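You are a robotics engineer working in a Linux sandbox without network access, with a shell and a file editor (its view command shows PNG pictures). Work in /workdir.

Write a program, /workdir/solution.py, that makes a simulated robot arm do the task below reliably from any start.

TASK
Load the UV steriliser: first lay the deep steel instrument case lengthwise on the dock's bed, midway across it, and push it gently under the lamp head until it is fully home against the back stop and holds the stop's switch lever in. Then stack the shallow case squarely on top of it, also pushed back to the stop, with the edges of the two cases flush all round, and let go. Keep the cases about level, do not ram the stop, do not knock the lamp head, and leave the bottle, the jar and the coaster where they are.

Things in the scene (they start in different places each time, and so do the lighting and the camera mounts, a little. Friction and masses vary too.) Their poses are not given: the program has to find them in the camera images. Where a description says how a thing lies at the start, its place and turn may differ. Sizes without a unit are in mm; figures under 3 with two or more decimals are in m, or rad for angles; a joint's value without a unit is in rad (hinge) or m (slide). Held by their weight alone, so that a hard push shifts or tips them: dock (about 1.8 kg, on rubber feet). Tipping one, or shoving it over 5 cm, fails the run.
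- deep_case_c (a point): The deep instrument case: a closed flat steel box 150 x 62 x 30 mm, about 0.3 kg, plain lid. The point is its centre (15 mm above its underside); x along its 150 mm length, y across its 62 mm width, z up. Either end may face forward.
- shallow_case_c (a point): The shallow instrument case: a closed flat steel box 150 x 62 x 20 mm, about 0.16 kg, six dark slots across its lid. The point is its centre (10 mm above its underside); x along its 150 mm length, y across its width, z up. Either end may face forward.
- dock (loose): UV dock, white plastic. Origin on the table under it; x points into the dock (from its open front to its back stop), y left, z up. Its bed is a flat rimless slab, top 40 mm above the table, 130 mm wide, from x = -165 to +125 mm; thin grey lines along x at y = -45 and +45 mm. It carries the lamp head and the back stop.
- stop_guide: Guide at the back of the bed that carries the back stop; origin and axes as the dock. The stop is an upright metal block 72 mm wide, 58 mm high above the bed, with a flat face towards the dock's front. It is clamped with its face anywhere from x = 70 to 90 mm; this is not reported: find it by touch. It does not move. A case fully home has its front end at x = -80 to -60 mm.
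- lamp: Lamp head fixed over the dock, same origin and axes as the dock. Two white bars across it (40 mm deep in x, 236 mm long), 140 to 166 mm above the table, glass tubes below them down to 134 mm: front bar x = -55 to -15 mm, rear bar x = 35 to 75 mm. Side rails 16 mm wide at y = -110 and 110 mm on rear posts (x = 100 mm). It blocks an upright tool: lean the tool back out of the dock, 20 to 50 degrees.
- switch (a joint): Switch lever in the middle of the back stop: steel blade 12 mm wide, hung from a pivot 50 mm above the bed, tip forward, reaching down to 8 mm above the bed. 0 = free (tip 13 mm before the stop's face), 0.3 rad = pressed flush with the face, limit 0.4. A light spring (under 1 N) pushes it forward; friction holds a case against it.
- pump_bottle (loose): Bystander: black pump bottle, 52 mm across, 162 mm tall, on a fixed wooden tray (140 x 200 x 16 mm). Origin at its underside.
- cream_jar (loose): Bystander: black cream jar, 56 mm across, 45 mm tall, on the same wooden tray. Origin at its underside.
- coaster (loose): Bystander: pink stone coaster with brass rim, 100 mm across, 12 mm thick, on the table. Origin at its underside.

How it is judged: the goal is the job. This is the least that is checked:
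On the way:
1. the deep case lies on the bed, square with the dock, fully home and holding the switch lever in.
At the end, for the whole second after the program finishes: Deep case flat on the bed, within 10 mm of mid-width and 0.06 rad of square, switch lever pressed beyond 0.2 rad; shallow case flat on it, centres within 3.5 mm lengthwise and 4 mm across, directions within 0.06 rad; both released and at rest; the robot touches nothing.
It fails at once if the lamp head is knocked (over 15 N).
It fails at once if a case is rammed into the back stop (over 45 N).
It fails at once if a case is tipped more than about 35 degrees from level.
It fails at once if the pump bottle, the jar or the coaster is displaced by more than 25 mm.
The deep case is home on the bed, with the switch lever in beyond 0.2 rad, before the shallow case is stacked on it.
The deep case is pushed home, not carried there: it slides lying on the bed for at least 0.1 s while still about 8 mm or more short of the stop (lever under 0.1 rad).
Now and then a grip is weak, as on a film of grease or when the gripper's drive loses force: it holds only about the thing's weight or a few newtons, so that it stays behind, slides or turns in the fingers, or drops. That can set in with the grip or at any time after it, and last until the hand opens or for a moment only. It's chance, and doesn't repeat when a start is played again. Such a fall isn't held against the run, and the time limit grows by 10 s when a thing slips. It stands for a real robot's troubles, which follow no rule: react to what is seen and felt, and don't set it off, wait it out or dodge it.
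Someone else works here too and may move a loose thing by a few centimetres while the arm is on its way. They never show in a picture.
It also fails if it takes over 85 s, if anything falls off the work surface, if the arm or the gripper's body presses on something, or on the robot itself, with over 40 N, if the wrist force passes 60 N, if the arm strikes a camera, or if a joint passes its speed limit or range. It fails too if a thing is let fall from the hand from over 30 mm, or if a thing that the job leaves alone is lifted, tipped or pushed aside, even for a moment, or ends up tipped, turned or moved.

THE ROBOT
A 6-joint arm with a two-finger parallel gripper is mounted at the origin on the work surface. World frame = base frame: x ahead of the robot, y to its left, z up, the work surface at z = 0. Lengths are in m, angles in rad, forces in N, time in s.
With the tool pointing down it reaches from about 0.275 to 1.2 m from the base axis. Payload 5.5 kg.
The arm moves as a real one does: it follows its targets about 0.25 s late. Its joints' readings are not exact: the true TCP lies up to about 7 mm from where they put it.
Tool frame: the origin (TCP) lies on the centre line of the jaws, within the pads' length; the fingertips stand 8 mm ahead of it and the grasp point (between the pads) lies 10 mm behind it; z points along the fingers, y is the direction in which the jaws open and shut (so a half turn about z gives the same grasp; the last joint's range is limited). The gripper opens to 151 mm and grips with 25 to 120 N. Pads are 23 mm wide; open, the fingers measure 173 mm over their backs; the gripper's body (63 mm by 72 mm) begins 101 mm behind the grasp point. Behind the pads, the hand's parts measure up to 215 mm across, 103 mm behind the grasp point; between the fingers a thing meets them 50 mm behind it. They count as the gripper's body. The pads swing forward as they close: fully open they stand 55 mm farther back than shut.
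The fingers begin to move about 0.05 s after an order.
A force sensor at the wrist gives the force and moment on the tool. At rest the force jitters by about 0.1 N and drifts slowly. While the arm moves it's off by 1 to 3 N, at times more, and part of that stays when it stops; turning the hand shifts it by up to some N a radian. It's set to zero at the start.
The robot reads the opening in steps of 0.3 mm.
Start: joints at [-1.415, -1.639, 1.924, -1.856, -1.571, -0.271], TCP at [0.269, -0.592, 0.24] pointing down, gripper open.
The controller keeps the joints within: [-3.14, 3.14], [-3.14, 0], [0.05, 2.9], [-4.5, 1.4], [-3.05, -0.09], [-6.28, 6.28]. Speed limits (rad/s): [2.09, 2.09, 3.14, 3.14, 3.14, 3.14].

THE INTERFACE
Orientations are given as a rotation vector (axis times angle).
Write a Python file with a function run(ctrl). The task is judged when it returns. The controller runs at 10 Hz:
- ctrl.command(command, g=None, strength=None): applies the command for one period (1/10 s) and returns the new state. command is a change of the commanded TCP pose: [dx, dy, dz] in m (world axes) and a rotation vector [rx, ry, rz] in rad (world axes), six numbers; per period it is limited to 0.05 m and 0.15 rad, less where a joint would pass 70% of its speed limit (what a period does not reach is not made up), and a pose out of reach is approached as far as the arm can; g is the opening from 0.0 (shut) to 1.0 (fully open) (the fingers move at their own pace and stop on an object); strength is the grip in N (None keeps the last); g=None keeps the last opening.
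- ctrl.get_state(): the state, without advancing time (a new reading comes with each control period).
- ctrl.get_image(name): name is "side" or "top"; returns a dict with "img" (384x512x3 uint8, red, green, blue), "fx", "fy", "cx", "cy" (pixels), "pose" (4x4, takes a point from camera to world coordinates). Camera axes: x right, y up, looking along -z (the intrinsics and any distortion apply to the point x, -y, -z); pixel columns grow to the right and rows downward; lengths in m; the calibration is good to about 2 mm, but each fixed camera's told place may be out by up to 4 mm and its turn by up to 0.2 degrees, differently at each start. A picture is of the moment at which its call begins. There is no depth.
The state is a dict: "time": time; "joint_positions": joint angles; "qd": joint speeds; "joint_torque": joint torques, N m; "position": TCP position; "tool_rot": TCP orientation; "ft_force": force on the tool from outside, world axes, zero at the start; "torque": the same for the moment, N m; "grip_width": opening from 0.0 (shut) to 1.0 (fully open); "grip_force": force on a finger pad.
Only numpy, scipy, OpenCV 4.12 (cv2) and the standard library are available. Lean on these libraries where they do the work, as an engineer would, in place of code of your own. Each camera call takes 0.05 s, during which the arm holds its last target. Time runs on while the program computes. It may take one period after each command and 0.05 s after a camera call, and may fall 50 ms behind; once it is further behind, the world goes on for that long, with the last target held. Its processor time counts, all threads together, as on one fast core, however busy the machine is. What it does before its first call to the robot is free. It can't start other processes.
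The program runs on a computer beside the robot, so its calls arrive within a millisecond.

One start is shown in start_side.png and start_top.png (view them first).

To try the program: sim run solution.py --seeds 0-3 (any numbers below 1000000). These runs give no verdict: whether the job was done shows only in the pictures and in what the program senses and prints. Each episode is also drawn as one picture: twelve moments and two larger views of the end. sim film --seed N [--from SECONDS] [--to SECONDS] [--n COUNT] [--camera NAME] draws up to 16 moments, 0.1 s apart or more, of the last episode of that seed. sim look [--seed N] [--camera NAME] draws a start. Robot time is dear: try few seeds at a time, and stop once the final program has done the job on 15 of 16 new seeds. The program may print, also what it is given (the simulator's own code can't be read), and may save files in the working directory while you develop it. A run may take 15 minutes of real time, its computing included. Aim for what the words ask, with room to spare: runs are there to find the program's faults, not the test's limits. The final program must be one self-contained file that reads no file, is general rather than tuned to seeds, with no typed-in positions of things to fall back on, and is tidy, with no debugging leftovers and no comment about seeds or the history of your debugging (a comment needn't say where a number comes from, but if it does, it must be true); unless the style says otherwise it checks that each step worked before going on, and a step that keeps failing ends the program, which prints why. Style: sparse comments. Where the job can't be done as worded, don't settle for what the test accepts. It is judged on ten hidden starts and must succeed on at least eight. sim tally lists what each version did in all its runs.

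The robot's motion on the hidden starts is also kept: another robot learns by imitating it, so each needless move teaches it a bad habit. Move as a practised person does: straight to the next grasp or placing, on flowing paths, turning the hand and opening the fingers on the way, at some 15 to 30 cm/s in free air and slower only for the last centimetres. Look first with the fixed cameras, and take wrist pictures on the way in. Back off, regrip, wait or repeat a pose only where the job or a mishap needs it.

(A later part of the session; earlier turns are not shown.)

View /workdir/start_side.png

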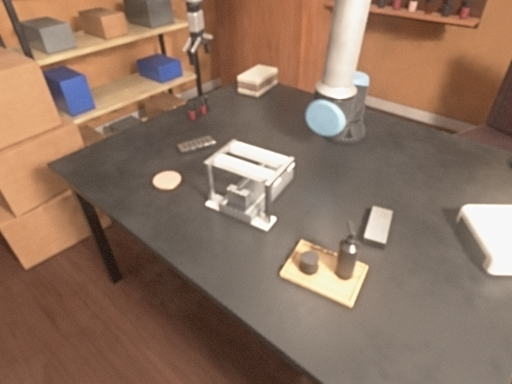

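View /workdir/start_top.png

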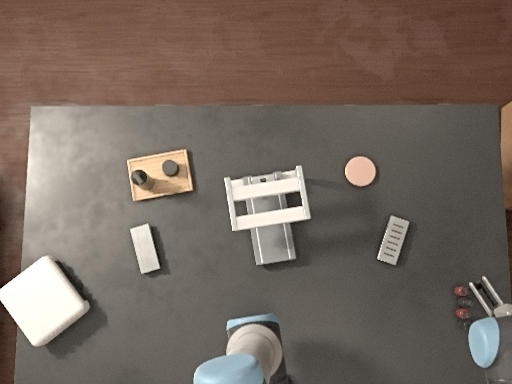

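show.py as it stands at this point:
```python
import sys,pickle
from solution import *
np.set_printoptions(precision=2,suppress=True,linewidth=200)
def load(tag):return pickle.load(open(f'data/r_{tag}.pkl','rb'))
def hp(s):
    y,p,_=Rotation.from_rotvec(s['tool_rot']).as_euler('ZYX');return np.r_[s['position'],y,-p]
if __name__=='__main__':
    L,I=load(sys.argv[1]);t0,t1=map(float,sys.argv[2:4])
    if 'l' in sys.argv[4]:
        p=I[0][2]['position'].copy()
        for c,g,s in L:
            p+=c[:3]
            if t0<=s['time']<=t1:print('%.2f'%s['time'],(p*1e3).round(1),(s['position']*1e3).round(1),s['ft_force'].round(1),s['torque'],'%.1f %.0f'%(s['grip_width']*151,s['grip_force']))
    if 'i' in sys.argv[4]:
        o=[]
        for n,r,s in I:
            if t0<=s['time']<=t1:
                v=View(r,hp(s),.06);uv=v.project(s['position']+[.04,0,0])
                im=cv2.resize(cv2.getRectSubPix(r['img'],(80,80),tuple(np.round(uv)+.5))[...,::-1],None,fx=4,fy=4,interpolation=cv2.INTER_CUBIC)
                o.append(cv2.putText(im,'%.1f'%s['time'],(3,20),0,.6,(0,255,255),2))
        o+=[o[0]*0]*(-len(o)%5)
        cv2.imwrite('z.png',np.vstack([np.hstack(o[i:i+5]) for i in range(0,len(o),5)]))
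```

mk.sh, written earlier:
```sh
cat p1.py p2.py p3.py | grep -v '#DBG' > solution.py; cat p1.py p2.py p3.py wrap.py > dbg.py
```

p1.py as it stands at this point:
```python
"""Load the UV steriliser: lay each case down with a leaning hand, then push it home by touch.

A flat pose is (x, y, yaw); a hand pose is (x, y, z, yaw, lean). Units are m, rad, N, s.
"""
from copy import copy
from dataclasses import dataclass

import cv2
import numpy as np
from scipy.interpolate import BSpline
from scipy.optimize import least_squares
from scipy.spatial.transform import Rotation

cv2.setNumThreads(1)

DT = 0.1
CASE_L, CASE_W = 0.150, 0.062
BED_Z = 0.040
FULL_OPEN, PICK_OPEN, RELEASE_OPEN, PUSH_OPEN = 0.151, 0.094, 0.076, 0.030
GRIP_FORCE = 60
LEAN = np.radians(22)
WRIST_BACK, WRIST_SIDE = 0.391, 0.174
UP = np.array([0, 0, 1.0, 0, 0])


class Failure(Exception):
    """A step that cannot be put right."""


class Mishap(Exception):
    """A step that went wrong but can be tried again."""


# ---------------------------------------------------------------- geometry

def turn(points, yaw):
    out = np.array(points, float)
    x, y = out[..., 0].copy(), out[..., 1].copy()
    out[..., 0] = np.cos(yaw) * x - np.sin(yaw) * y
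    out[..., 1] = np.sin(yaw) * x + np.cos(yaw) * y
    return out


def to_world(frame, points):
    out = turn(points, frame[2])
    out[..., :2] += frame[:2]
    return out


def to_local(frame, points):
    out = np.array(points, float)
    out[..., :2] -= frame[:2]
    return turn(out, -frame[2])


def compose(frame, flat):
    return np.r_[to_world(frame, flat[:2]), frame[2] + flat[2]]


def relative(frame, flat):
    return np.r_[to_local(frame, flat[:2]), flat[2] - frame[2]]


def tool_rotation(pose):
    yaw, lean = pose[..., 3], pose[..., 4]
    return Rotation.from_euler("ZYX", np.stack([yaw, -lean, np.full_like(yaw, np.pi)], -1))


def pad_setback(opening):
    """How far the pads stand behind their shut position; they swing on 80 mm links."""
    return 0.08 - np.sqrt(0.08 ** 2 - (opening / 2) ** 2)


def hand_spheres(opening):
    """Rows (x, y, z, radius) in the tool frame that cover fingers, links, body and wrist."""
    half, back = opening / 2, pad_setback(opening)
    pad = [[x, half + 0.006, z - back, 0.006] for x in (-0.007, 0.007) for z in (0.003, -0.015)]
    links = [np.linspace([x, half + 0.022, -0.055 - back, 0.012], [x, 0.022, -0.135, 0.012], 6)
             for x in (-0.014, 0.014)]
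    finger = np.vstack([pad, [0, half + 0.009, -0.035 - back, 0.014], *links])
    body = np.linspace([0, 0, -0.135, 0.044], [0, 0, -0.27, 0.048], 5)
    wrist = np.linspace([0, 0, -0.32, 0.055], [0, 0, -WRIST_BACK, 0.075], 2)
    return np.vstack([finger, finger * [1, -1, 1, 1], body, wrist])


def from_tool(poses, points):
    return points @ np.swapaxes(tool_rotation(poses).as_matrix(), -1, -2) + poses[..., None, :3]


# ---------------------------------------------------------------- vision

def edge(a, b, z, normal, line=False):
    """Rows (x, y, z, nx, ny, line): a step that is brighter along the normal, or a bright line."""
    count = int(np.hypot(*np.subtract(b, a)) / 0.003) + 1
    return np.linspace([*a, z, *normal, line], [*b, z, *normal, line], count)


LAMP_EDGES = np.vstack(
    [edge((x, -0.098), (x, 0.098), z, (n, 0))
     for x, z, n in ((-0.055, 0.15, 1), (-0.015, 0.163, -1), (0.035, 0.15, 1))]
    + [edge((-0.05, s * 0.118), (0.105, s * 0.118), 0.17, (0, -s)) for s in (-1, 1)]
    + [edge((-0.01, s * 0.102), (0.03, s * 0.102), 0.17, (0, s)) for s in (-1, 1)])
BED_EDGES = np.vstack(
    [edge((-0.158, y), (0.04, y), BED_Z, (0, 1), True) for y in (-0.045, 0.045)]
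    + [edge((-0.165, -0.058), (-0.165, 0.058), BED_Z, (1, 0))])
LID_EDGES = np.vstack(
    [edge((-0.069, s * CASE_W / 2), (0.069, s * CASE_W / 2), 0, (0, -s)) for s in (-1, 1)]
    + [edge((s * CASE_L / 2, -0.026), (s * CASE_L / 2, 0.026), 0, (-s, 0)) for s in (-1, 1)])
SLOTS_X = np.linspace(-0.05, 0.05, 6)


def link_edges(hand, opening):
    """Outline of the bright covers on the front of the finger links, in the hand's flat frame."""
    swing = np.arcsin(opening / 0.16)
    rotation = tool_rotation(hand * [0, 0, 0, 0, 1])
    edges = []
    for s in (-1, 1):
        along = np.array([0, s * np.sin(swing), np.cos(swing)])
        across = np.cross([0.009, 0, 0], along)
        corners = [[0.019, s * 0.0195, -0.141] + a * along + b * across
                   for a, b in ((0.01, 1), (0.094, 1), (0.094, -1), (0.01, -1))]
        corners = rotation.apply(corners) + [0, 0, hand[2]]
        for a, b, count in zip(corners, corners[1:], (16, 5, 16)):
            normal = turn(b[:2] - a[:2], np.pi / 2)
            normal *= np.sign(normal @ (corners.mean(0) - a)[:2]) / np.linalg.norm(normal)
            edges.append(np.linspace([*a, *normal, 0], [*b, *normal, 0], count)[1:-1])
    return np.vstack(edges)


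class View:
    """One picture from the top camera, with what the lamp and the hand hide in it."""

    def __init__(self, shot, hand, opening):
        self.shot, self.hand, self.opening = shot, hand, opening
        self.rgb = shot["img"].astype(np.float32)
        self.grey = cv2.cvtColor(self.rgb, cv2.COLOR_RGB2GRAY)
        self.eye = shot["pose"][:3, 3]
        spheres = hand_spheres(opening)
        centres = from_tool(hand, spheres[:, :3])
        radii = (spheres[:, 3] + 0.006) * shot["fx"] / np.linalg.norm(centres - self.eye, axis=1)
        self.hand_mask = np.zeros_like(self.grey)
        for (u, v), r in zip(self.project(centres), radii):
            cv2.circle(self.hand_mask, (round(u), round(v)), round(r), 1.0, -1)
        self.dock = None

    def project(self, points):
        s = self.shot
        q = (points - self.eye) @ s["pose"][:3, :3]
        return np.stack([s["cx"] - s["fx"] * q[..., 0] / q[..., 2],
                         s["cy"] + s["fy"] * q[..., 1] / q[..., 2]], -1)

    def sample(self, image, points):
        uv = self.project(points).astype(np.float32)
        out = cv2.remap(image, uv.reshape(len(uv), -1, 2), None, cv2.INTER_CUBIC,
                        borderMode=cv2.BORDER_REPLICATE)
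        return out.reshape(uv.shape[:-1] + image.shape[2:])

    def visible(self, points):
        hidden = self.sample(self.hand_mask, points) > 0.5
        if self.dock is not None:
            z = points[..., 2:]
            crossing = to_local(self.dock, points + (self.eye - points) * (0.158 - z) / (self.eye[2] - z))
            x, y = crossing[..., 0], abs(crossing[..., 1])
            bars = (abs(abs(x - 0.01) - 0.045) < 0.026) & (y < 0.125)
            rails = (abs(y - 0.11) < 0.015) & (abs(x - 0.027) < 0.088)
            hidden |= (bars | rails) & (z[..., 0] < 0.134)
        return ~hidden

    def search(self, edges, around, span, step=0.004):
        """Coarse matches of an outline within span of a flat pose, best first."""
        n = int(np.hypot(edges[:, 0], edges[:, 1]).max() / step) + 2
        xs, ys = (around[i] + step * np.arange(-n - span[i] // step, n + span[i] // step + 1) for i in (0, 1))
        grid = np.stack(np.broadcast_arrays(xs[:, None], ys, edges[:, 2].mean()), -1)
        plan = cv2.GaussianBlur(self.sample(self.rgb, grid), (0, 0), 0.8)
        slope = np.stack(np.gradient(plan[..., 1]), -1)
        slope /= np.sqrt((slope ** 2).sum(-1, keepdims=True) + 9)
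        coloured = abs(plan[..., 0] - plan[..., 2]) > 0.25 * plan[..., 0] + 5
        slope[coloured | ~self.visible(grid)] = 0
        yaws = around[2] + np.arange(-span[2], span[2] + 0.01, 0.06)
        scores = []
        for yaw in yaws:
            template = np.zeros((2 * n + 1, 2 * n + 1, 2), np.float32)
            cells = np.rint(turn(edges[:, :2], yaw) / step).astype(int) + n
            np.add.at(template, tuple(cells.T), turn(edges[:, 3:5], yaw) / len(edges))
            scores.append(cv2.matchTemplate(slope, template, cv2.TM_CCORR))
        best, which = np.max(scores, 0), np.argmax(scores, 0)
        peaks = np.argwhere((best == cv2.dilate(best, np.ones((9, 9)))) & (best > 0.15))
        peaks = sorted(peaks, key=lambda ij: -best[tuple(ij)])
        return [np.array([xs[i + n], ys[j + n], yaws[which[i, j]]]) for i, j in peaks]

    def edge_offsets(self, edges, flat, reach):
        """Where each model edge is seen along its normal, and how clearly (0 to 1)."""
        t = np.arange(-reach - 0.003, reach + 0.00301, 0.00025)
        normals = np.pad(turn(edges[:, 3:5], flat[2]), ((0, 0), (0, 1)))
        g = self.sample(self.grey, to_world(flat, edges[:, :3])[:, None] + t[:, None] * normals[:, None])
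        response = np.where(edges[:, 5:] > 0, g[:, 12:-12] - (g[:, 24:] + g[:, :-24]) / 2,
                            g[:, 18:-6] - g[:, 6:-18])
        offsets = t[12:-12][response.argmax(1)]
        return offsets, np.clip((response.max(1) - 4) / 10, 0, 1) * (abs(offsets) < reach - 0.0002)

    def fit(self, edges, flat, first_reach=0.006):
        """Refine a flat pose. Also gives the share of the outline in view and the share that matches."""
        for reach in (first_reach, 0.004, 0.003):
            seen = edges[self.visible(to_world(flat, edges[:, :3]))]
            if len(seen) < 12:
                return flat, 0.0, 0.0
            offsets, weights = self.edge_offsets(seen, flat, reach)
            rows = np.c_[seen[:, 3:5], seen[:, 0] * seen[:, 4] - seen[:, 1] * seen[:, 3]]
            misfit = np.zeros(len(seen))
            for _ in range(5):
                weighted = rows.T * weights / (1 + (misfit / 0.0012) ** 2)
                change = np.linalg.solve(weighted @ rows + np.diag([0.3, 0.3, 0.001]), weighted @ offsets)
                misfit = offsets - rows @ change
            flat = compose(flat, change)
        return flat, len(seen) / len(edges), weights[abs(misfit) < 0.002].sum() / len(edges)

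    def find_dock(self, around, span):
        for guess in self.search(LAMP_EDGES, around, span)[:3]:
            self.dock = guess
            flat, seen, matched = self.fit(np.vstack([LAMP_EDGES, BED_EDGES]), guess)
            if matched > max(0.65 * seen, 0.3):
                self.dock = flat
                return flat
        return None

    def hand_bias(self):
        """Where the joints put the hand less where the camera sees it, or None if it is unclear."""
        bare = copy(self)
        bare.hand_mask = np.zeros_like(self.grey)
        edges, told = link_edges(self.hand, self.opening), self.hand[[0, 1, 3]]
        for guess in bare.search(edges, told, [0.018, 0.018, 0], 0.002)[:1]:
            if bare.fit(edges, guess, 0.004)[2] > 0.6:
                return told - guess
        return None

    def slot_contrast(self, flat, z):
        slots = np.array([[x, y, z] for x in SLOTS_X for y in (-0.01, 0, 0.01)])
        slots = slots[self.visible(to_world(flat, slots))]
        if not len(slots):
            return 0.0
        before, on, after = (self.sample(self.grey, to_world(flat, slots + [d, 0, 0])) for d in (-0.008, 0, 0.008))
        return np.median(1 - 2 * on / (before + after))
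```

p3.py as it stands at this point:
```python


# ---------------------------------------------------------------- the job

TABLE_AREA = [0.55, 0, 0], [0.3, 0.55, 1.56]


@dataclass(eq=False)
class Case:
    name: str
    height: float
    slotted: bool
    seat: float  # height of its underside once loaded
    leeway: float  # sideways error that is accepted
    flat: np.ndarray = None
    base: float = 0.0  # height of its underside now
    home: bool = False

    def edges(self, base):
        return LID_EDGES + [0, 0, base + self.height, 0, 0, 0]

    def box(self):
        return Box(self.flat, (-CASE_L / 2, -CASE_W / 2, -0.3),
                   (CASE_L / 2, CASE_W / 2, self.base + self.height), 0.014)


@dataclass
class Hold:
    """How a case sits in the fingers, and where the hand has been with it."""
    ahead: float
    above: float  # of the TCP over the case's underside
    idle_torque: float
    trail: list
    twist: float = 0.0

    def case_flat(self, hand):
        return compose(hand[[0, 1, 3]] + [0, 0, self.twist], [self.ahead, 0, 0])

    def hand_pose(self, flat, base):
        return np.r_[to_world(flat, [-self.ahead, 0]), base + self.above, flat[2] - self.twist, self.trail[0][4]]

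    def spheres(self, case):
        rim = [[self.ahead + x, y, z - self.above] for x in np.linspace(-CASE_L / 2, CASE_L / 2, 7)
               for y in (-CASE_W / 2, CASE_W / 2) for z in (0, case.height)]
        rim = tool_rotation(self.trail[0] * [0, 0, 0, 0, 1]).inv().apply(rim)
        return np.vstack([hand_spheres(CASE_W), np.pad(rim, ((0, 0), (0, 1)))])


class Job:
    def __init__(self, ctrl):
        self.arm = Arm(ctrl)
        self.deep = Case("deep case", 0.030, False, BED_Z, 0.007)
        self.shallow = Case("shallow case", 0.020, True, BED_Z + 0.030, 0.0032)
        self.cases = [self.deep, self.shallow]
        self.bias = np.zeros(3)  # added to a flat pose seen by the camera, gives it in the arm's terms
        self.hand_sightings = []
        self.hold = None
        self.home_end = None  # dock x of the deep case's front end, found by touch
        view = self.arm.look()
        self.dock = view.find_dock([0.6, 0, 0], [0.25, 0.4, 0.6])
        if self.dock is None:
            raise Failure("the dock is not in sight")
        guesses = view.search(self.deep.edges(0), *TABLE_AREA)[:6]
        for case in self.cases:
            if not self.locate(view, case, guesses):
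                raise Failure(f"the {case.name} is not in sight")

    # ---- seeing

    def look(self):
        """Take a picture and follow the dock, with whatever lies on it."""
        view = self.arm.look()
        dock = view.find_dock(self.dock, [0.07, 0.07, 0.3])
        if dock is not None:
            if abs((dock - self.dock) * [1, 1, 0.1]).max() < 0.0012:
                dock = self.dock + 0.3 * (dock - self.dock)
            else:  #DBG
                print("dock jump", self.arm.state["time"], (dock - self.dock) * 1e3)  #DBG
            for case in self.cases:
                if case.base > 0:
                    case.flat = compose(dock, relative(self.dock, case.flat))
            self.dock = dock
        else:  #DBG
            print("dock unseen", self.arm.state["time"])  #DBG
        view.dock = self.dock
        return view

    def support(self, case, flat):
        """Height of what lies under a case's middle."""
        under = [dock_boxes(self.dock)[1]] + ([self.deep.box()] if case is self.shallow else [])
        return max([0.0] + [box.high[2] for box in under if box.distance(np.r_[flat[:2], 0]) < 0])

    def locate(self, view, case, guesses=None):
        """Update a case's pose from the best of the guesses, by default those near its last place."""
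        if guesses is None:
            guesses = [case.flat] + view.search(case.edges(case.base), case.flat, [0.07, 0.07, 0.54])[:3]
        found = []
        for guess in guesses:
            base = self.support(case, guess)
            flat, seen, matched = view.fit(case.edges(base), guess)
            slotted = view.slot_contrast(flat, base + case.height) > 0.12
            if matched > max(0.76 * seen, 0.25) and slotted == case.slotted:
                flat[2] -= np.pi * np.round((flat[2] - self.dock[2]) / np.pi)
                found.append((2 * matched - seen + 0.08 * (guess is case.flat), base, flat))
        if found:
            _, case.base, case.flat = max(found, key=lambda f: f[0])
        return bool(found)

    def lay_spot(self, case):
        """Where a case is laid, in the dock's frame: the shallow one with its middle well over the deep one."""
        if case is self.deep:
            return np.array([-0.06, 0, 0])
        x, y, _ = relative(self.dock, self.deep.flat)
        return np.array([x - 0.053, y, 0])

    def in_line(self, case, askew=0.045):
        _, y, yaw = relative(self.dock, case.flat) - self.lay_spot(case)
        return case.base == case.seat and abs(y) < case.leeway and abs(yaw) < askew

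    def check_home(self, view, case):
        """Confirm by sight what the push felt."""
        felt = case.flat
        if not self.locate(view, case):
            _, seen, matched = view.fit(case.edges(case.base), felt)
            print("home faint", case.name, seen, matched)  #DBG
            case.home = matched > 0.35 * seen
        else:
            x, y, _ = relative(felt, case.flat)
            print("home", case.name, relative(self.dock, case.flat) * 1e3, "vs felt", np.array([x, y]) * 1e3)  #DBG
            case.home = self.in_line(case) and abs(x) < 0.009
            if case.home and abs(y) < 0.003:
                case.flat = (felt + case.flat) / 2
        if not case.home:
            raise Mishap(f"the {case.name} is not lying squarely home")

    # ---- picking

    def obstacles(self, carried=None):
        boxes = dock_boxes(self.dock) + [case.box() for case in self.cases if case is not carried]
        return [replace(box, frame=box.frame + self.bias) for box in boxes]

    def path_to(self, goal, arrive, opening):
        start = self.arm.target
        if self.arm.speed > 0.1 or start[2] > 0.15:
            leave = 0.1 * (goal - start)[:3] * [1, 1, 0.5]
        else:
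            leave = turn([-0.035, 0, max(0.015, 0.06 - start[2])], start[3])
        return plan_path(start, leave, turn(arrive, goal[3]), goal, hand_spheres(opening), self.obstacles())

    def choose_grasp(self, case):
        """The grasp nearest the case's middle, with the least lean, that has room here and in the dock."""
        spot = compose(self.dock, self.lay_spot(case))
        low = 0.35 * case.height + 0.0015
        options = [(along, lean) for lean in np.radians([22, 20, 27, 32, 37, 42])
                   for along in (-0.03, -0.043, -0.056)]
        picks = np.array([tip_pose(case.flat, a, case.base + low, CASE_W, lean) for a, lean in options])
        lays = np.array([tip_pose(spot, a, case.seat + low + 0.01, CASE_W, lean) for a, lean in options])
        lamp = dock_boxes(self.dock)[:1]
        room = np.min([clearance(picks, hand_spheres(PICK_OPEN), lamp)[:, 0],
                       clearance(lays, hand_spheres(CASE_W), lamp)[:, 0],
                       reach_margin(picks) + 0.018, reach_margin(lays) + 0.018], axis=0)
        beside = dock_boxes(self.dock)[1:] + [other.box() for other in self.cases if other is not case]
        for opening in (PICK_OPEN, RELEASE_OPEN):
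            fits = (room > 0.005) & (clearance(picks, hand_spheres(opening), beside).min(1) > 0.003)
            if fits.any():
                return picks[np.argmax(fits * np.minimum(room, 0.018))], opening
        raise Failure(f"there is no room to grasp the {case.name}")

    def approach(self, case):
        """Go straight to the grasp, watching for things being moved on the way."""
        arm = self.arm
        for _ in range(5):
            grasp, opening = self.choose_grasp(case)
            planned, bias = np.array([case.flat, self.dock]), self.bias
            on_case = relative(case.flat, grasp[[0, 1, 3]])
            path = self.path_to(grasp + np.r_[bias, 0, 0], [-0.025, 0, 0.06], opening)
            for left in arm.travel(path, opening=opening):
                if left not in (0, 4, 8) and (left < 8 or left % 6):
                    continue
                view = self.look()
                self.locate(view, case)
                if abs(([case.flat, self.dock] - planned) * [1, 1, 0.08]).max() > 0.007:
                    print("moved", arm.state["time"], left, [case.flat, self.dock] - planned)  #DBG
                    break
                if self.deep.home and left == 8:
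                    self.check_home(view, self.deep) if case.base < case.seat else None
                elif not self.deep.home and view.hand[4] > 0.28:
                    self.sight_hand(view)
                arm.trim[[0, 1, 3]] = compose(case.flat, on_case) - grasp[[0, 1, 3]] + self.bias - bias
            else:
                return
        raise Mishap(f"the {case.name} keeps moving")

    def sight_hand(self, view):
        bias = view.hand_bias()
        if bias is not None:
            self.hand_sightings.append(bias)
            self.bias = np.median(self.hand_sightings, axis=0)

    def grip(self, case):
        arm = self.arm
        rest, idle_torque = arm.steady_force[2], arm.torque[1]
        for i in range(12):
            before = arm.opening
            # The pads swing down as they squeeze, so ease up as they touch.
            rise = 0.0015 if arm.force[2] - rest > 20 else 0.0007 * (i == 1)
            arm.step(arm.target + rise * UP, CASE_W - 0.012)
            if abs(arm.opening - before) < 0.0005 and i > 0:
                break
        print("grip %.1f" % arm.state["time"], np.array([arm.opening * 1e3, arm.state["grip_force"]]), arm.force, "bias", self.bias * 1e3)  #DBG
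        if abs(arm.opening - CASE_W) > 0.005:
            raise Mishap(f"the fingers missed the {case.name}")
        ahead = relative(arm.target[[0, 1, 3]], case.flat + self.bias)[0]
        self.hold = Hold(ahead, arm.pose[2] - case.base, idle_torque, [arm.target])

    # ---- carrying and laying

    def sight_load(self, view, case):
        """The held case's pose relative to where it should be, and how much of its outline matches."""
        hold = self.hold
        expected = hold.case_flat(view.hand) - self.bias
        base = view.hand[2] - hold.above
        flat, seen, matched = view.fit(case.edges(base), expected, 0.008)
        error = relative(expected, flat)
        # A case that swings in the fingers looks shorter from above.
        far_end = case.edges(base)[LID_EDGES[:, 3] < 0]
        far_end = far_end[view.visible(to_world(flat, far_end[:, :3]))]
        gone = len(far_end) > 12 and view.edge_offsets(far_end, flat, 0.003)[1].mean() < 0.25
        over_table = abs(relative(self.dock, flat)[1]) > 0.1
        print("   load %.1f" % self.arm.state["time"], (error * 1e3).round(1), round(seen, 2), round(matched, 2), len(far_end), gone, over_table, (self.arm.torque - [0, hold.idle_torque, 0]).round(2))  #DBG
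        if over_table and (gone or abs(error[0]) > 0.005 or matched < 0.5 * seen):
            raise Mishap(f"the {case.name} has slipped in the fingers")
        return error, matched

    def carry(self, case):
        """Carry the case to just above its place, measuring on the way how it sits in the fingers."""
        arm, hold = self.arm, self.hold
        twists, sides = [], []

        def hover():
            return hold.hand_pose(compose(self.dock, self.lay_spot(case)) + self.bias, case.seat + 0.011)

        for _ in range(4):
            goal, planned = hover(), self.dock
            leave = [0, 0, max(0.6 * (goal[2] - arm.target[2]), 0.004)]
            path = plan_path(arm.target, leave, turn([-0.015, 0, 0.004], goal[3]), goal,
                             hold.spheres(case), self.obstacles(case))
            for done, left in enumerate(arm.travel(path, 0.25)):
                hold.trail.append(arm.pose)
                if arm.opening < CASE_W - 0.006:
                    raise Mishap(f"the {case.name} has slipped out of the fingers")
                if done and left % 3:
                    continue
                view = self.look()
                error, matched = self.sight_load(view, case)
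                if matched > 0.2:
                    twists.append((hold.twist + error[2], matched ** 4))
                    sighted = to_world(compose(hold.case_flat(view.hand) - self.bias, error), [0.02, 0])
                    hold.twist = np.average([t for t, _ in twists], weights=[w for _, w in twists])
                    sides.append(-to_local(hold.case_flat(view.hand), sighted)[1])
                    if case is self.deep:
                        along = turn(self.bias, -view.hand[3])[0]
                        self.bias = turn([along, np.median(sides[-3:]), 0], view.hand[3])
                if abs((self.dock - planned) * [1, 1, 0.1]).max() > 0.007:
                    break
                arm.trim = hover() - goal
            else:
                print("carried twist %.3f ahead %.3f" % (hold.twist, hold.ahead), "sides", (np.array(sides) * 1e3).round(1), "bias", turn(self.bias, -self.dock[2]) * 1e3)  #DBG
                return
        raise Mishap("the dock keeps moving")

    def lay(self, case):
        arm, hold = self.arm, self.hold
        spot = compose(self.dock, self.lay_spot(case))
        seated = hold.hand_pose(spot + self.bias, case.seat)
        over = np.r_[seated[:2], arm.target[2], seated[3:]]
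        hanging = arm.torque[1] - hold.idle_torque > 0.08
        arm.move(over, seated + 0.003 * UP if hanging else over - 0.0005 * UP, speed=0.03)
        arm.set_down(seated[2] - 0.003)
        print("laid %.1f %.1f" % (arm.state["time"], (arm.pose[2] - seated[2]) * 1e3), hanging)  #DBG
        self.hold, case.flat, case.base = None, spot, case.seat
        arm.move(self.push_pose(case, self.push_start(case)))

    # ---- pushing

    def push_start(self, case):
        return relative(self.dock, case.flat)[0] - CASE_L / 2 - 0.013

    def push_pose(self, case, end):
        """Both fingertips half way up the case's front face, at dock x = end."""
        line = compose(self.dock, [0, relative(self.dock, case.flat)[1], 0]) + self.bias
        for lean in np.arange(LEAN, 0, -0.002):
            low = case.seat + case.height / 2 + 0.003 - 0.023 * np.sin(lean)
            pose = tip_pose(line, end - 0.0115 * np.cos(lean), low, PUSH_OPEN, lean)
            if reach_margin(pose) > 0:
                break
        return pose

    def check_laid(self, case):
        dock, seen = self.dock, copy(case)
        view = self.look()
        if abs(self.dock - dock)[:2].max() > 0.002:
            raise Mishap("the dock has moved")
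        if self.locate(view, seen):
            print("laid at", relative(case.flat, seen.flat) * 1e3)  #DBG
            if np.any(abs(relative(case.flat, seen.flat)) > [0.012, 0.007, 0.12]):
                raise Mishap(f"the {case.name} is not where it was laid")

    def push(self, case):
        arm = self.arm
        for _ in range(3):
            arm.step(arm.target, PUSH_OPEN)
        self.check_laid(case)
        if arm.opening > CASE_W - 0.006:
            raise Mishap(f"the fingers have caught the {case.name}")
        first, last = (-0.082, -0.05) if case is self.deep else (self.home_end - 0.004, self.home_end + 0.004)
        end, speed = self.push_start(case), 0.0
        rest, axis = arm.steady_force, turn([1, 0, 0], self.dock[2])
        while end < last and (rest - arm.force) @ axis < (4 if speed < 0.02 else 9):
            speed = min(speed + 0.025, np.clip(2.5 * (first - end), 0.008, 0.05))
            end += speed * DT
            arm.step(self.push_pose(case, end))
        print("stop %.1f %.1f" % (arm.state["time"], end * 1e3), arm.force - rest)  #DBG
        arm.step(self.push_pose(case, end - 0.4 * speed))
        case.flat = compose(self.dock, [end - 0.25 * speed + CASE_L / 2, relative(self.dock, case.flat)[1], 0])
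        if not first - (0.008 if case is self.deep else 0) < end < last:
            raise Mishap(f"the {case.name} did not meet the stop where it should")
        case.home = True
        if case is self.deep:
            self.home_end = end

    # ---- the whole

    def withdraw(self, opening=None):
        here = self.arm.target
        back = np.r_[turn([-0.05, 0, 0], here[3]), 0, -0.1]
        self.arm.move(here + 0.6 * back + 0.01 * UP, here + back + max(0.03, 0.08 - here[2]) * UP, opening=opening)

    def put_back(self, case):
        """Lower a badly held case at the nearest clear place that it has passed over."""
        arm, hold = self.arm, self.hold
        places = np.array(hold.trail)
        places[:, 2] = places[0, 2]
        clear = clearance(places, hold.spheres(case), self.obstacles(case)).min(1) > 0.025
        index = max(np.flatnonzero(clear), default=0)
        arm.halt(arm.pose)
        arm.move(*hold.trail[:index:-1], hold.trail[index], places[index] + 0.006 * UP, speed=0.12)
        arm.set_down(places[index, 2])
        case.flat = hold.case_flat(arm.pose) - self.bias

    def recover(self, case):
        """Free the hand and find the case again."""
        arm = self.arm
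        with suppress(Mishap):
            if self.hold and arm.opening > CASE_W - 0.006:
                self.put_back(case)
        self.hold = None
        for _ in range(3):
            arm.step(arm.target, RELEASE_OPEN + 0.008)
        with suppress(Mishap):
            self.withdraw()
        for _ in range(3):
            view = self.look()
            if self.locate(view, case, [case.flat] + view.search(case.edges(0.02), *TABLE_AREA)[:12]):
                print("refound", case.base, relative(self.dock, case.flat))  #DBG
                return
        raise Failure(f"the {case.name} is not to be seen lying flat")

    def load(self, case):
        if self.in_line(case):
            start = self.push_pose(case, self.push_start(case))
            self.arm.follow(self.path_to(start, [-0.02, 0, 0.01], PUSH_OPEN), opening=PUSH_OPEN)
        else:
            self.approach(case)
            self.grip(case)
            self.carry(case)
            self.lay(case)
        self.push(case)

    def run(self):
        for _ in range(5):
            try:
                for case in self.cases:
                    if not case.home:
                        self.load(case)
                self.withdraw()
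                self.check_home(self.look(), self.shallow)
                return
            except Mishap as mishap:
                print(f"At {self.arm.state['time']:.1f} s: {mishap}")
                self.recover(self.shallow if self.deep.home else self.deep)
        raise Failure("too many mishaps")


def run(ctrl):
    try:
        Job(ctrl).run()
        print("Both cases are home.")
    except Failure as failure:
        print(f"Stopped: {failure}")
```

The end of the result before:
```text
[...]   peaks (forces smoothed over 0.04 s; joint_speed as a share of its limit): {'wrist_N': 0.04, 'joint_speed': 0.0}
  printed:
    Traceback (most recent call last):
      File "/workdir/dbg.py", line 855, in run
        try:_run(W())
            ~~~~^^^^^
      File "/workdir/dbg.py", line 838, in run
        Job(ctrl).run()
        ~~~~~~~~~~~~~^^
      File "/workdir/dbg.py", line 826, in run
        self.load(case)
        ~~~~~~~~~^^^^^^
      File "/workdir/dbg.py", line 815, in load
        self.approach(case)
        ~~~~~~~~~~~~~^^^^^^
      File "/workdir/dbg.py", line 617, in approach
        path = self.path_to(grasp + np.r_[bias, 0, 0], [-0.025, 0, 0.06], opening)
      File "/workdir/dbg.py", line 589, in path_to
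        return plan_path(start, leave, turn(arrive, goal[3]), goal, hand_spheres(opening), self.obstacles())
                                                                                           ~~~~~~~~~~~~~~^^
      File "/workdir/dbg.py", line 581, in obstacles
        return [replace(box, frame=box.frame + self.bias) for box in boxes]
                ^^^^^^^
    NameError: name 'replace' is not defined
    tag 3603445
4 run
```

```bash
cd /workdir; sed -i 's/^from dataclasses import dataclass/from dataclasses import dataclass, replace/; s/^from copy import copy/from contextlib import suppress\nfrom copy import copy/' p1.py; sh mk.sh; sim run dbg.py --seeds 1-4
```

```text
seed 1: ran (25.22 s, 0.37 s of it while the program computed)
  peaks (forces smoothed over 0.04 s; joint_speed as a share of its limit): {'wrist_N': 12.69, 'joint_speed': 0.54}
  printed:
    grip 3.9 [60.065 65.584] [-2.483  2.273 12.229] bias [  4. -12.   0.]
       load 4.0 [ 0.5 -0.   0.3] 0.59 0.58 18 False True [ 0.04 -1.23 -0.07]
       load 4.3 [  0.9   0.  -10.2] 0.58 0.58 18 False True [-0.08  0.75 -0.02]
       load 4.6 [ 0.6 -0.1 -5.7] 0.59 0.59 18 False True [-0.25  0.66 -0.11]
       load 5.0 [ 0.7 -0.6  3.9] 0.58 0.58 18 False True [-0.08  0.68 -0.03]
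       load 5.3 [ 0.4 -0.7 -0.1] 0.54 0.54 15 False True [-0.06  0.66 -0.01]
       load 5.7 [ 0.  -0.6 -5.3] 0.3 0.25 0 False False [0.06 0.65 0.03]
       load 6.0 [ -0.   -0.9 -25.1] 0.23 0.19 0 False False [0.11 0.65 0.05]
       load 6.4 [ -0.6  -0.7 -12.2] 0.31 0.24 18 False False [0.06 0.63 0.03]
    carried twist -0.006 ahead 0.031 sides [-11.8 -11.8 -11.7 -11.4 -11.2 -10.9 -10.4] bias [  1.907 -10.871   0.   ]
    laid 7.6 0.9 True
    laid at [-1.804 -0.293 -8.045]
    stop 12.4 -70.9 [-11.379  -1.951   9.457]
    home deep case [-0.685  0.379  3.346] vs felt [-2.816  0.379]
    grip 15.1 [59.785 64.605] [-2.384  0.219 12.498] bias [  3.81  -10.359   0.   ]
       load 15.2 [ 1.6 -3.  28.5] 0.37 0.36 4 False True [ 0.15 -1.12  0.15]
       load 15.4 [ 1.6 -4.3  0.9] 0.36 0.36 4 False True [0.03 0.31 0.01]
       load 15.7 [ 2.3 -4.4  6.4] 0.38 0.37 4 False True [0.16 0.31 0.06]
       load 16.1 [ 2.  -3.8  1.8] 0.41 0.38 0 False True [0.23 0.34 0.09]
       load 16.4 [ 0.  -3.8 25.9] 0.38 0.38 0 False False [0.04 0.34 0.02]
       load 16.8 [ -0.   -1.5 -11.7] 0.36 0.36 0 False False [-0.11  0.34 -0.02]
       load 17.1 [ 0.   0.5 15.8] 0.24 0.17 0 False False [-0.08  0.24 -0.02]
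       load 17.5 [ 0.9 -0.3 -2.9] 0.32 0.14 18 True False [-0.    0.23  0.02]
    carried twist 0.035 ahead 0.031 sides [-4.3 -4.  -3.8 -5.  -6.5 -9.1] bias [  1.909 -10.871   0.   ]
    laid 18.9 0.0 True
    laid at [ 2.627  1.089 -5.835]
    stop 22.8 -70.9 [-9.805 -1.182  8.642]
    home shallow case [-0.695  0.061  3.615] vs felt [-2.838 -0.129]
    Both cases are home.
    tag 3596986
seed 2: ran (26.86 s, 0.36 s of it while the program computed)
  peaks (forces smoothed over 0.04 s; joint_speed as a share of its limit): {'wrist_N': 18.94, 'joint_speed': 0.31}; upsets: ['deep_case was moved 19 mm at 2.0 s']
  printed:
    moved 2.2583 8 [[ 0.017 -0.009 -0.001]
     [-0.    -0.    -0.   ]]
    grip 4.1 [60.065 64.589] [-2.584  1.531 12.593] bias [ -4. -10.   0.]
       load 4.2 [ 2.4 -4.6 22.9] 0.6 0.58 18 False True [ 0.11 -1.23 -0.05]
       load 4.3 [ 2.2 -0.1  5.4] 0.6 0.6 18 False True [-0.07  0.47 -0.02]
       load 4.7 [ 2.1 -0.4  0.3] 0.6 0.6 18 False True [-0.21  0.34 -0.09]
       load 5.0 [ 1.9 -0.9 -4.4] 0.59 0.58 18 False True [-0.09  0.37 -0.04]
       load 5.4 [ 1.6 -0.8  2. ] 0.58 0.58 18 False True [-0.06  0.37 -0.03]
       load 5.7 [ 1.1 -0.4 -9.1] 0.39 0.39 13 False True [-0.04  0.38 -0.02]
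       load 6.1 [ 1.1 -0.6 24.8] 0.32 0.3 18 False False [0.07 0.4  0.02]
       load 6.4 [-0.  -0.3  3.2] 0.21 0.18 0 False False [0.09 0.42 0.04]
       load 6.8 [-2.1 -0.  33.6] 0.3 0.21 18 False False [0.07 0.37 0.03]
    carried twist 0.025 ahead 0.030 sides [-5.1 -4.9 -4.6 -4.  -3.7 -3.4 -3.5 -4.1] bias [-2.334 -3.448  0.   ]
    laid 8.2 0.1 True
    laid at [-0.084 -0.404 -1.617]
    stop 13.5 -66.9 [-11.628   1.519  10.077]
    home deep case [7.36  0.308 4.514] vs felt [1.229 0.308]
    grip 16.4 [59.785 65.019] [-2.589 -0.946 12.048] bias [-2.872 -3.016  0.   ]
       load 16.5 [ 1.7 -2.  16.8] 0.58 0.58 18 False True [-0.03 -1.18  0.05]
       load 16.7 [  2.2  -2.1 -10.2] 0.6 0.6 18 False True [ 0.02  0.29 -0.  ]
       load 17.0 [ 1.6 -3.4 34.6] 0.59 0.58 18 False True [0.16 0.26 0.05]
       load 17.4 [ 2.  -2.4  7.3] 0.59 0.55 18 False True [0.14 0.22 0.06]
       load 17.7 [ 1.9 -1.4  6.5] 0.6 0.6 18 False True [0.08 0.24 0.02]
       load 18.1 [ 2.1 -0.7  4.1] 0.48 0.48 11 False True [0.07 0.25 0.03]
       load 18.4 [ -0.   -0.3 -15.9] 0.23 0.23 0 False False [-0.03  0.22 -0.03]
       load 18.8 [ 1.3 -0.3  9.7] 0.31 0.22 18 False False [-0.04  0.22 -0.04]
       load 19.1 [  1.7  -1.2 -20.3] 0.32 0.25 18 False False [-0.03  0.2  -0.02]
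    carried twist 0.026 ahead 0.031 sides [-0.4 -0.9  0.3 -0.7 -1.8 -2.7 -2.8 -3.4 -1.9] bias [-2.333 -3.449  0.   ]
    laid 20.6 0.0 True
    laid at [ 6.141 -0.291 -4.983]
    stop 24.4 -66.5 [-17.998   2.61   14.834]
    home shallow case [7.322 0.447 5.736] vs felt [0.819 0.293]
    Both cases are home.
    tag 3693747
seed 3: ran (26.21 s, 0.41 s of it while the program computed)
  peaks (forces smoothed over 0.04 s; joint_speed as a share of its limit): {'wrist_N': 12.7, 'joint_speed': 0.49}; upsets: ['deep_case was moved 25 mm at 3.5 s']
  printed:
    moved 3.6583 12 [[-0.013  0.021 -0.003]
     [ 0.     0.    -0.   ]]
    grip 5.8 [60.065 65.465] [-2.054 -1.042 11.288] bias [4. 1. 0.]
       load 5.9 [ 1.9 -2.5 25. ] 0.56 0.56 18 False True [ 0.11 -1.21  0.05]
       load 6.3 [ 1.9 -0.  -5.3] 0.56 0.56 18 False True [0.23 0.65 0.09]
       load 6.6 [1.9 0.3 5.6] 0.57 0.57 18 False True [0.18 0.59 0.06]
       load 7.0 [2.1 0.8 5.1] 0.56 0.55 18 False True [0.08 0.61 0.02]
       load 7.3 [2.2 1.  1.4] 0.57 0.55 18 False True [0.07 0.61 0.03]
       load 7.7 [2.4 1.7 0.9] 0.5 0.5 14 False True [0.07 0.61 0.02]
       load 8.0 [-0.   1.6  2.1] 0.25 0.25 0 False False [-0.05  0.58 -0.02]
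       load 8.4 [ 0.   0.9 10.8] 0.18 0.18 0 False False [-0.1   0.58 -0.04]
       load 8.7 [ 0.   1.  -2.4] 0.26 0.14 18 True False [-0.05  0.56 -0.02]
    carried twist 0.026 ahead 0.031 sides [3.6 3.5 3.2 2.7 2.2 1.  0.5] bias [3.654 0.931 0.   ]
    laid 10.1 0.4 True
    laid at [1.946 0.919 8.012]
    stop 13.8 -78.9 [-9.861  0.071  7.581]
    home deep case [-3.68   1.226 -1.386] vs felt [2.19  1.226]
    grip 16.5 [59.506 64.164] [-2.36   0.691 12.355] bias [3.625 1.038 0.   ]
       load 16.6 [ 1.6  1.4 -5.4] 0.55 0.55 18 False True [-0.01 -1.21 -0.11]
       load 16.8 [ 1.4  1.6 -0. ] 0.55 0.55 18 False True [-0.02  0.33 -0.02]
       load 17.2 [ 1.5  1.6 -4.4] 0.55 0.55 18 False True [-0.15  0.23 -0.07]
       load 17.5 [ 1.6  1.3 -0.5] 0.41 0.41 15 False True [-0.11  0.23 -0.05]
       load 17.9 [ 1.6  0.2 13.6] 0.29 0.29 17 False False [0.03 0.23 0.01]
       load 18.2 [ 0.3  0.1 23.5] 0.28 0.23 18 False False [0.08 0.27 0.03]
       load 18.6 [-0.8  1.3 52.9] 0.27 0.14 18 False False [0.05 0.22 0.02]
    carried twist -0.006 ahead 0.031 sides [-0.2 -0.2 -0.2 -0.   0.5  0.3] bias [3.655 0.927 0.   ]
    laid 19.9 0.5 True
    laid at [  3.195  -1.185 -17.096]
    stop 23.8 -78.4 [-9.392  0.708  6.799]
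    home shallow case [-2.964  2.092  3.056] vs felt [2.447 1.478]
    Both cases are home.
    tag 3826371
seed 4: ran (28.11 s, 0.36 s of it while the program computed)
  peaks (forces smoothed over 0.04 s; joint_speed as a share of its limit): {'wrist_N': 16.07, 'joint_speed': 0.35}
  printed:
    grip 5.6 [60.065 65.561] [-1.482 -0.598 10.575] bias [ 6. -1.  0.]
       load 5.7 [ 1.9 -2.  21.6] 0.55 0.55 18 False True [ 0.18 -1.1  -0.03]
       load 5.8 [ 1.6 -0.3  1.5] 0.55 0.55 18 False True [0.02 0.53 0.  ]
       load 6.2 [ 1.7 -0.   3. ] 0.55 0.55 18 False True [0.23 0.35 0.1 ]
       load 6.5 [ 1.9 -0.   4.8] 0.55 0.55 18 False True [0.09 0.41 0.04]
       load 6.9 [ 1.7  0.6 -8.1] 0.56 0.55 18 False True [0.07 0.46 0.02]
       load 7.2 [1.7 0.4 8.5] 0.48 0.48 18 False True [0.08 0.46 0.03]
       load 7.6 [-0.   0.5 27.1] 0.2 0.15 0 False False [-0.01  0.47 -0.02]
       load 7.9 [  0.    1.3 -20.3] 0.16 0.16 0 False False [-0.05  0.47 -0.03]
       load 8.3 [-0.2  1.3 -5.2] 0.27 0.18 18 False False [-0.03  0.43 -0.01]
    carried twist 0.024 ahead 0.031 sides [-0.   0.2  0.1  0.5  0.2  0.2] bias [5.297 0.695 0.   ]
    laid 9.7 -0.0 True
    laid at [ 0.857  1.234 -3.916]
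    stop 15.2 -65.3 [-4.131  0.154  2.852]
    home deep case [6.78  1.107 1.926] vs felt [-0.951  1.107]
    grip 18.0 [59.785 63.567] [-2.151  2.017 15.739] bias [ 5.337 -0.23   0.   ]
       load 18.1 [  1.8   2.6 -18.7] 0.55 0.54 18 False True [-0.08 -1.44 -0.12]
       load 18.4 [ 1.7  3.8 -4.8] 0.55 0.54 18 False True [-0.02  0.34 -0.  ]
       load 18.7 [ 1.8  3.4 -5.7] 0.56 0.56 18 False True [-0.18  0.32 -0.07]
       load 19.1 [ 1.6  3.4 -6.9] 0.55 0.54 18 False True [-0.09  0.29 -0.03]
       load 19.4 [  1.6   3.1 -12. ] 0.39 0.39 10 False True [-0.05  0.28 -0.02]
       load 19.8 [ 1.4  2.2 13.8] 0.28 0.28 18 False False [0.06 0.26 0.03]
       load 20.1 [ 0.6  1.5 -4.8] 0.26 0.21 18 False False [0.11 0.28 0.04]
       load 20.5 [  0.4   1.6 -10.6] 0.28 0.18 18 False False [0.07 0.24 0.03]
    carried twist -0.025 ahead 0.031 sides [-3.2 -3.7 -3.3 -3.1 -2.5 -1.8 -0.7] bias [5.296 0.699 0.   ]
    laid 21.8 0.6 True
    laid at [ 4.488  0.351 -3.514]
    stop 25.7 -65.1 [-9.969  1.14   6.923]
    home shallow case [ 6.315  1.7   -1.664] vs felt [-1.594  1.147]
    Both cases are home.
    tag 3603445
seed 1 drawn, picture: /workdir/pics/film_24_1.png
seed 2 drawn, picture: /workdir/pics/film_24_2.png
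seed 3 drawn, picture: /workdir/pics/film_24_3.png
seed 4 drawn, picture: /workdir/pics/film_24_4.png
4 run
```

```bash
cd /workdir; python3 - <<'E'
s=open('p3.py').read()
s=s.replace("""        first, last = (-0.082, -0.05) if case is self.deep else (self.home_end - 0.004, self.home_end + 0.004)
""","""        if case is self.deep:
            first, last, creep = -0.082, -0.05, 0.008
        else:
            first, last, creep = self.home_end - 0.003, self.home_end + 0.004, 0.005
""").replace("(first - end), 0.008, 0.05)","(first - end), creep, 0.05)").replace("first - (0.008 if case is self.deep else 0) <","first - (0.008 if case is self.deep else 0.001) <")
s=s.replace("""                if matched > 0.2:
""","""                if not twists:
                    hold.ahead += error[0]
                if matched > 0.2:
""")
open('p3.py','w').write(s)
E
sh mk.sh
cat > ev.py <<'E'
from show import *
import re
txt=open(sys.argv[1]).read();o=[]
for seed,tag in re.findall(r'^seed (\d+): .*?tag (\d+)',txt,re.S|re.M):
    L,I=load(tag);top=[i for i in I if i[0]=='top']
    pre=[i for i in top if i[2]['position'][2]<.04 and i[2]['grip_force']<5][-1];row=[]
    for (n,r,s),z in((pre,.07),(top[-1],.09)):
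        v=View(r,hp(s),s['grip_width']*.151);d=v.find_dock([.6,0,0],[.2,.3,.4])
        X,Y=np.meshgrid(np.arange(.06,-.11,-.0007),np.arange(.077,-.0771,-.0007),indexing='ij')
        im=v.sample(v.rgb,to_world(d,np.stack([X,Y,X*0+z],-1))).clip(0,255).astype(np.uint8)[...,::-1].copy();im[::8,[66,154]]=(0,255,0);row.append(im)
    d0=View(top[0][1],hp(top[0][2]),.151).find_dock([.6,0,0],[.2,.3,.4]);print(seed,'dock shift',(d-d0)*1e3)
    o.append(cv2.putText(np.hstack(row),seed,(3,235),0,.6,(0,255,255),2))
o+=[o[0]*0]*(-len(o)%4)
cv2.imwrite('z.png',np.vstack([np.hstack(o[i:i+4]) for i in range(0,len(o),4)]))
E
sim run dbg.py --seeds 9,11,20,29,32,33,42,53 > b1.txt; grep -v -e '  load ' -e drawn -e printed b1.txt | cut -c1-220; python3 ev.py b1.txt
```

View /workdir/z.png

```text
seed 9: ran (26.37 s, 0.38 s of it while the program computed)
  peaks (forces smoothed over 0.04 s; joint_speed as a share of its limit): {'wrist_N': 15.25, 'joint_speed': 0.6}; upsets: ['deep_case was moved 22 mm at 1.5 s']
    moved 1.825 8 [[-0.019 -0.011  0.   ]
     [-0.    -0.    -0.001]]
    grip 3.6 [60.065 64.556] [-1.261  2.705 11.941] bias [ -6. -12.   0.]
    carried twist 0.021 ahead 0.033 sides [-6.9 -6.8 -6.2 -5.9 -5.2 -4.5 -3.7] bias [-1.348 -4.43   0.   ]
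    laid 7.9 0.4 True
    laid at [-2.723 -0.642  7.234]
    stop 13.1 -66.9 [-11.329  -1.235   9.491]
    home faint deep case 0.4076923076923077 0.3010112
    grip 16.1 [59.785 65.037] [-2.6    0.696 11.634] bias [-0.863 -4.55   0.   ]
    carried twist 0.015 ahead 0.032 sides [-2.  -2.  -2.6 -3.5 -3.7 -4.4] bias [-1.339 -4.433  0.   ]
    laid 20.0 -0.0 True
    stop 23.9 -67.6 [-9.893 -1.076  7.397]
    home faint shallow case 0.4 0.26923078
    Both cases are home.
    tag 3677599
seed 11: ran (25.01 s, 0.46 s of it while the program computed)
  peaks (forces smoothed over 0.04 s; joint_speed as a share of its limit): {'wrist_N': 12.81, 'joint_speed': 0.48}
    grip 5.1 [60.065 65.373] [-2.104 -0.12  10.184] bias [8. 0. 0.]
    carried twist 0.006 ahead 0.032 sides [-2.3 -2.2 -3.1 -3.6 -0.4] bias [ 8.573 -3.132  0.   ]
    laid 8.6 0.4 True
    laid at [ 0.773 -3.083 -8.785]
    stop 12.7 -76.5 [-8.929  2.388  5.999]
    home deep case [-2.098 -1.411 -3.809] vs felt [ 1.372 -1.411]
    grip 15.3 [59.506 63.894] [-2.043  1.262 12.877] bias [ 7.831 -4.689  0.   ]
    carried twist 0.004 ahead 0.031 sides [-3.2 -3.1 -3.2 -1.8 -0.5] bias [ 8.566 -3.152  0.   ]
    laid 18.7 0.5 True
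    laid at [ 0.458 -4.173  6.313]
    stop 22.6 -77.7 [-11.435   4.237   8.047]
    home shallow case [-2.265 -3.588  4.589] vs felt [ 1.638 -2.883]
    Both cases are home.
    tag 3667124
seed 20: ran (25.05 s, 0.35 s of it while the program computed)
  peaks (forces smoothed over 0.04 s; joint_speed as a share of its limit): {'wrist_N': 12.97, 'joint_speed': 0.38}; upsets: ['deep_case was moved 26 mm at 2.0 s']
    moved 2.2 12 [[-0.021  0.016 -0.003]
     [ 0.     0.     0.   ]]
    grip 4.2 [60.065 64.427] [-2.829 -0.083 12.724] bias [4. 2. 0.]
    carried twist 0.004 ahead 0.031 sides [0.5 0.3 0.5 0.8 1.5 0.9 2.1] bias [4.121 1.467 0.   ]
    laid 8.0 0.5 True
    laid at [-2.738 -1.196 -3.986]
    stop 12.8 -70.1 [-10.837   0.189   8.263]
    home deep case [ 3.555 -0.316 -1.905] vs felt [ 0.625 -0.316]
    grip 15.3 [59.506 64.724] [-2.44  -0.388 11.38 ] bias [4.112 1.491 0.   ]
    carried twist 0.033 ahead 0.033 sides [5.4 5.4 5.5 4.6 3.1 3.5] bias [4.119 1.473 0.   ]
    laid 18.8 0.1 True
    laid at [  1.964  -2.062 -21.759]
    stop 22.6 -71.3 [-7.416 -0.622  5.307]
    home faint shallow case 0.4 0.3
    Both cases are home.
    tag 3909823
seed 29: ran (27.25 s, 0.5 s of it while the program computed)
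  peaks (forces smoothed over 0.04 s; joint_speed as a share of its limit): {'wrist_N': 15.19, 'joint_speed': 0.5}
    grip 5.5 [60.065 65.744] [-2.548  0.999 10.448] bias [ 4. -4.  0.]
    carried twist 0.018 ahead 0.033 sides [ 2.4  2.5  1.2 -0.6 -2.4 -3. ] bias [ 5.679 -2.473  0.   ]
    laid 9.4 -0.0 True
    laid at [-0.336  0.39  -0.326]
    stop 13.4 -77.3 [-10.454   1.82    7.515]
    home deep case [-2.087  0.526 -1.816] vs felt [2.182 0.526]
    grip 16.7 [59.785 63.595] [-3.349  1.012 15.117] bias [ 5.423 -2.993  0.   ]
    carried twist 0.006 ahead 0.031 sides [-5.1 -5.4 -3.9 -2.7 -2.3 -1.2 -1.3 -1.5 -2.1] bias [ 5.677 -2.477  0.   ]
    laid 20.9 0.1 True
    laid at [-1.772  0.071 -4.234]
    stop 24.8 -78.4 [-13.324   2.305   9.095]
    home shallow case [-1.478  1.588  4.013] vs felt [3.184 1.325]
    Both cases are home.
    tag 3937072
seed 32: ran (29.48 s, 0.43 s of it while the program computed)
  peaks (forces smoothed over 0.04 s; joint_speed as a share of its limit): {'wrist_N': 15.62, 'joint_speed': 0.5}
    grip 6.0 [60.065 66.155] [-1.772  0.438  6.614] bias [ 8. -6.  0.]
    carried twist 0.010 ahead 0.033 sides [ -9.1  -8.9  -8.3  -9.6 -10.7  -9.3  -7.5] bias [ 9.083 -9.35   0.   ]
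    laid 9.8 -0.1 True
    laid at [-0.349 -1.87  -7.81 ]
    stop 15.0 -67.7 [-5.77   0.502  3.451]
    home deep case [ 8.63  -1.306 -0.407] vs felt [ 3.3   -1.306]
    grip 18.5 [59.785 63.476] [-2.639  1.684 15.19 ] bias [ 8.385 -9.98   0.   ]
    carried twist 0.000 ahead 0.032 sides [-11.9 -11.6  -9.2  -7.8  -6.8  -6.1  -4.8  -7.   -7.4] bias [ 9.1   -9.334  0.   ]
    laid 23.1 0.5 True
    laid at [-0.911  0.109 -9.245]
    stop 27.0 -68.3 [-12.502   0.391  10.397]
    home shallow case [  8.671  -2.061 -18.242] vs felt [ 3.178 -1.408]
    Both cases are home.
    tag 3841854
seed 33: ran (29.34 s, 0.34 s of it while the program computed)
  peaks (forces smoothed over 0.04 s; joint_speed as a share of its limit): {'wrist_N': 18.2, 'joint_speed': 0.43}; upsets: ['deep_case was moved 18 mm at 4.1 s']
    moved 4.3917 8 [[ 0.019  0.003 -0.002]
     [ 0.    -0.     0.001]]
    grip 6.3 [60.065 66.378] [-3.736 -1.1   11.879] bias [ 5. -1.  0.]
    carried twist 0.014 ahead 0.033 sides [ 0.3  0.5 -0.6 -1.4 -1.7 -2.6 -3.7 -3.5 -2.7] bias [ 5.033 -3.608  0.   ]
    laid 10.6 -0.0 True
    laid at [-0.446 -0.931  6.004]
    stop 15.7 -67.7 [-14.874   2.397  11.7  ]
    home faint deep case 0.38461538461538464 0.2846154
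    grip 18.8 [59.506 64.867] [-2.657  0.063  9.458] bias [ 4.652 -4.088  0.   ]
    carried twist 0.000 ahead 0.032 sides [-1.9 -2.2 -2.3 -1.7 -1.3 -1.3 -2.3 -2.3] bias [ 5.038 -3.601  0.   ]
    laid 22.9 0.0 True
    laid at [ 1.292 -2.655 -6.522]
    stop 26.9 -68.4 [-11.168   2.049   8.664]
    home shallow case [ 7.527 -1.521 -2.45 ] vs felt [ 2.198 -1.521]
    Both cases are home.
    tag 3895224
seed 42: ran (24.72 s, 0.37 s of it while the program computed)
  peaks (forces smoothed over 0.04 s; joint_speed as a share of its limit): {'wrist_N': 18.76, 'joint_speed': 0.44}
    grip 3.5 [60.065 64.933] [-2.153  2.483 13.38 ] bias [-2. -6.  0.]
    carried twist 0.017 ahead 0.033 sides [-1.5 -2.2 -2.2 -1.8 -1.9 -2.3] bias [-0.148 -1.85   0.   ]
    laid 7.2 0.4 True
    laid at [-2.948 -0.673  6.564]
    stop 11.2 -76.5 [-16.339   0.703  12.616]
    home deep case [-4.781 -0.613  0.219] vs felt [-1.312 -0.613]
    grip 14.3 [59.785 65.102] [-2.357 -1.055 12.192] bias [-0.006 -1.856  0.   ]
    carried twist 0.029 ahead 0.033 sides [ 2.   1.7  2.   1.6  0.9 -0.1] bias [-0.151 -1.85   0.   ]
    laid 18.4 -0.0 True
    stop 22.3 -77.8 [-6.477  0.049  4.19 ]
    home shallow case [-5.287 -0.96   0.812] vs felt [-1.25  -0.654]
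    Both cases are home.
    tag 3693862
seed 53: ran (26.56 s, 0.46 s of it while the program computed)
  peaks (forces smoothed over 0.04 s; joint_speed as a share of its limit): {'wrist_N': 16.08, 'joint_speed': 0.46}
    grip 5.5 [60.065 65.527] [-3.264 -0.084 10.266] bias [5. 2. 0.]
    carried twist 0.003 ahead 0.033 sides [1.  1.  1.3 1.4 1.3 0.9 0.1] bias [5.157 0.916 0.   ]
    laid 9.7 -0.0 True
    laid at [ 1.73   0.89  -3.236]
    stop 13.5 -78.1 [-15.538   0.117  10.537]
    home deep case [-2.797  2.133  0.067] vs felt [2.273 2.133]
    grip 16.4 [59.785 63.599] [-2.982 -0.082 13.561] bias [4.919 1.799 0.   ]
    carried twist -0.004 ahead 0.032 sides [-1.3 -1.6 -1.4 -1.  -0.2 -0.5 -0.1  0.5] bias [5.156 0.918 0.   ]
    laid 20.2 0.0 True
    laid at [ -1.283  -2.084 -15.131]
    stop 24.1 -78.7 [-11.213  -0.097   7.291]
    home faint shallow case 0.4153846153846154 0.2953144
    Both cases are home.
    tag 3893995
8 run
9 dock shift [ 1.24  0.06 -2.9 ]
11 dock shift [ 1.56 -0.56  2.18]
20 dock shift [ 1.09 -0.01 -2.46]
29 dock shift [ 1.34 -0.26  0.36]
32 dock shift [ 0.81 -0.08 -1.36]
33 dock shift [ 0.67 -0.11 -1.06]
42 dock shift [0.82 0.02 1.45]
53 dock shift [ 0.79  0.04 -0.09]
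```

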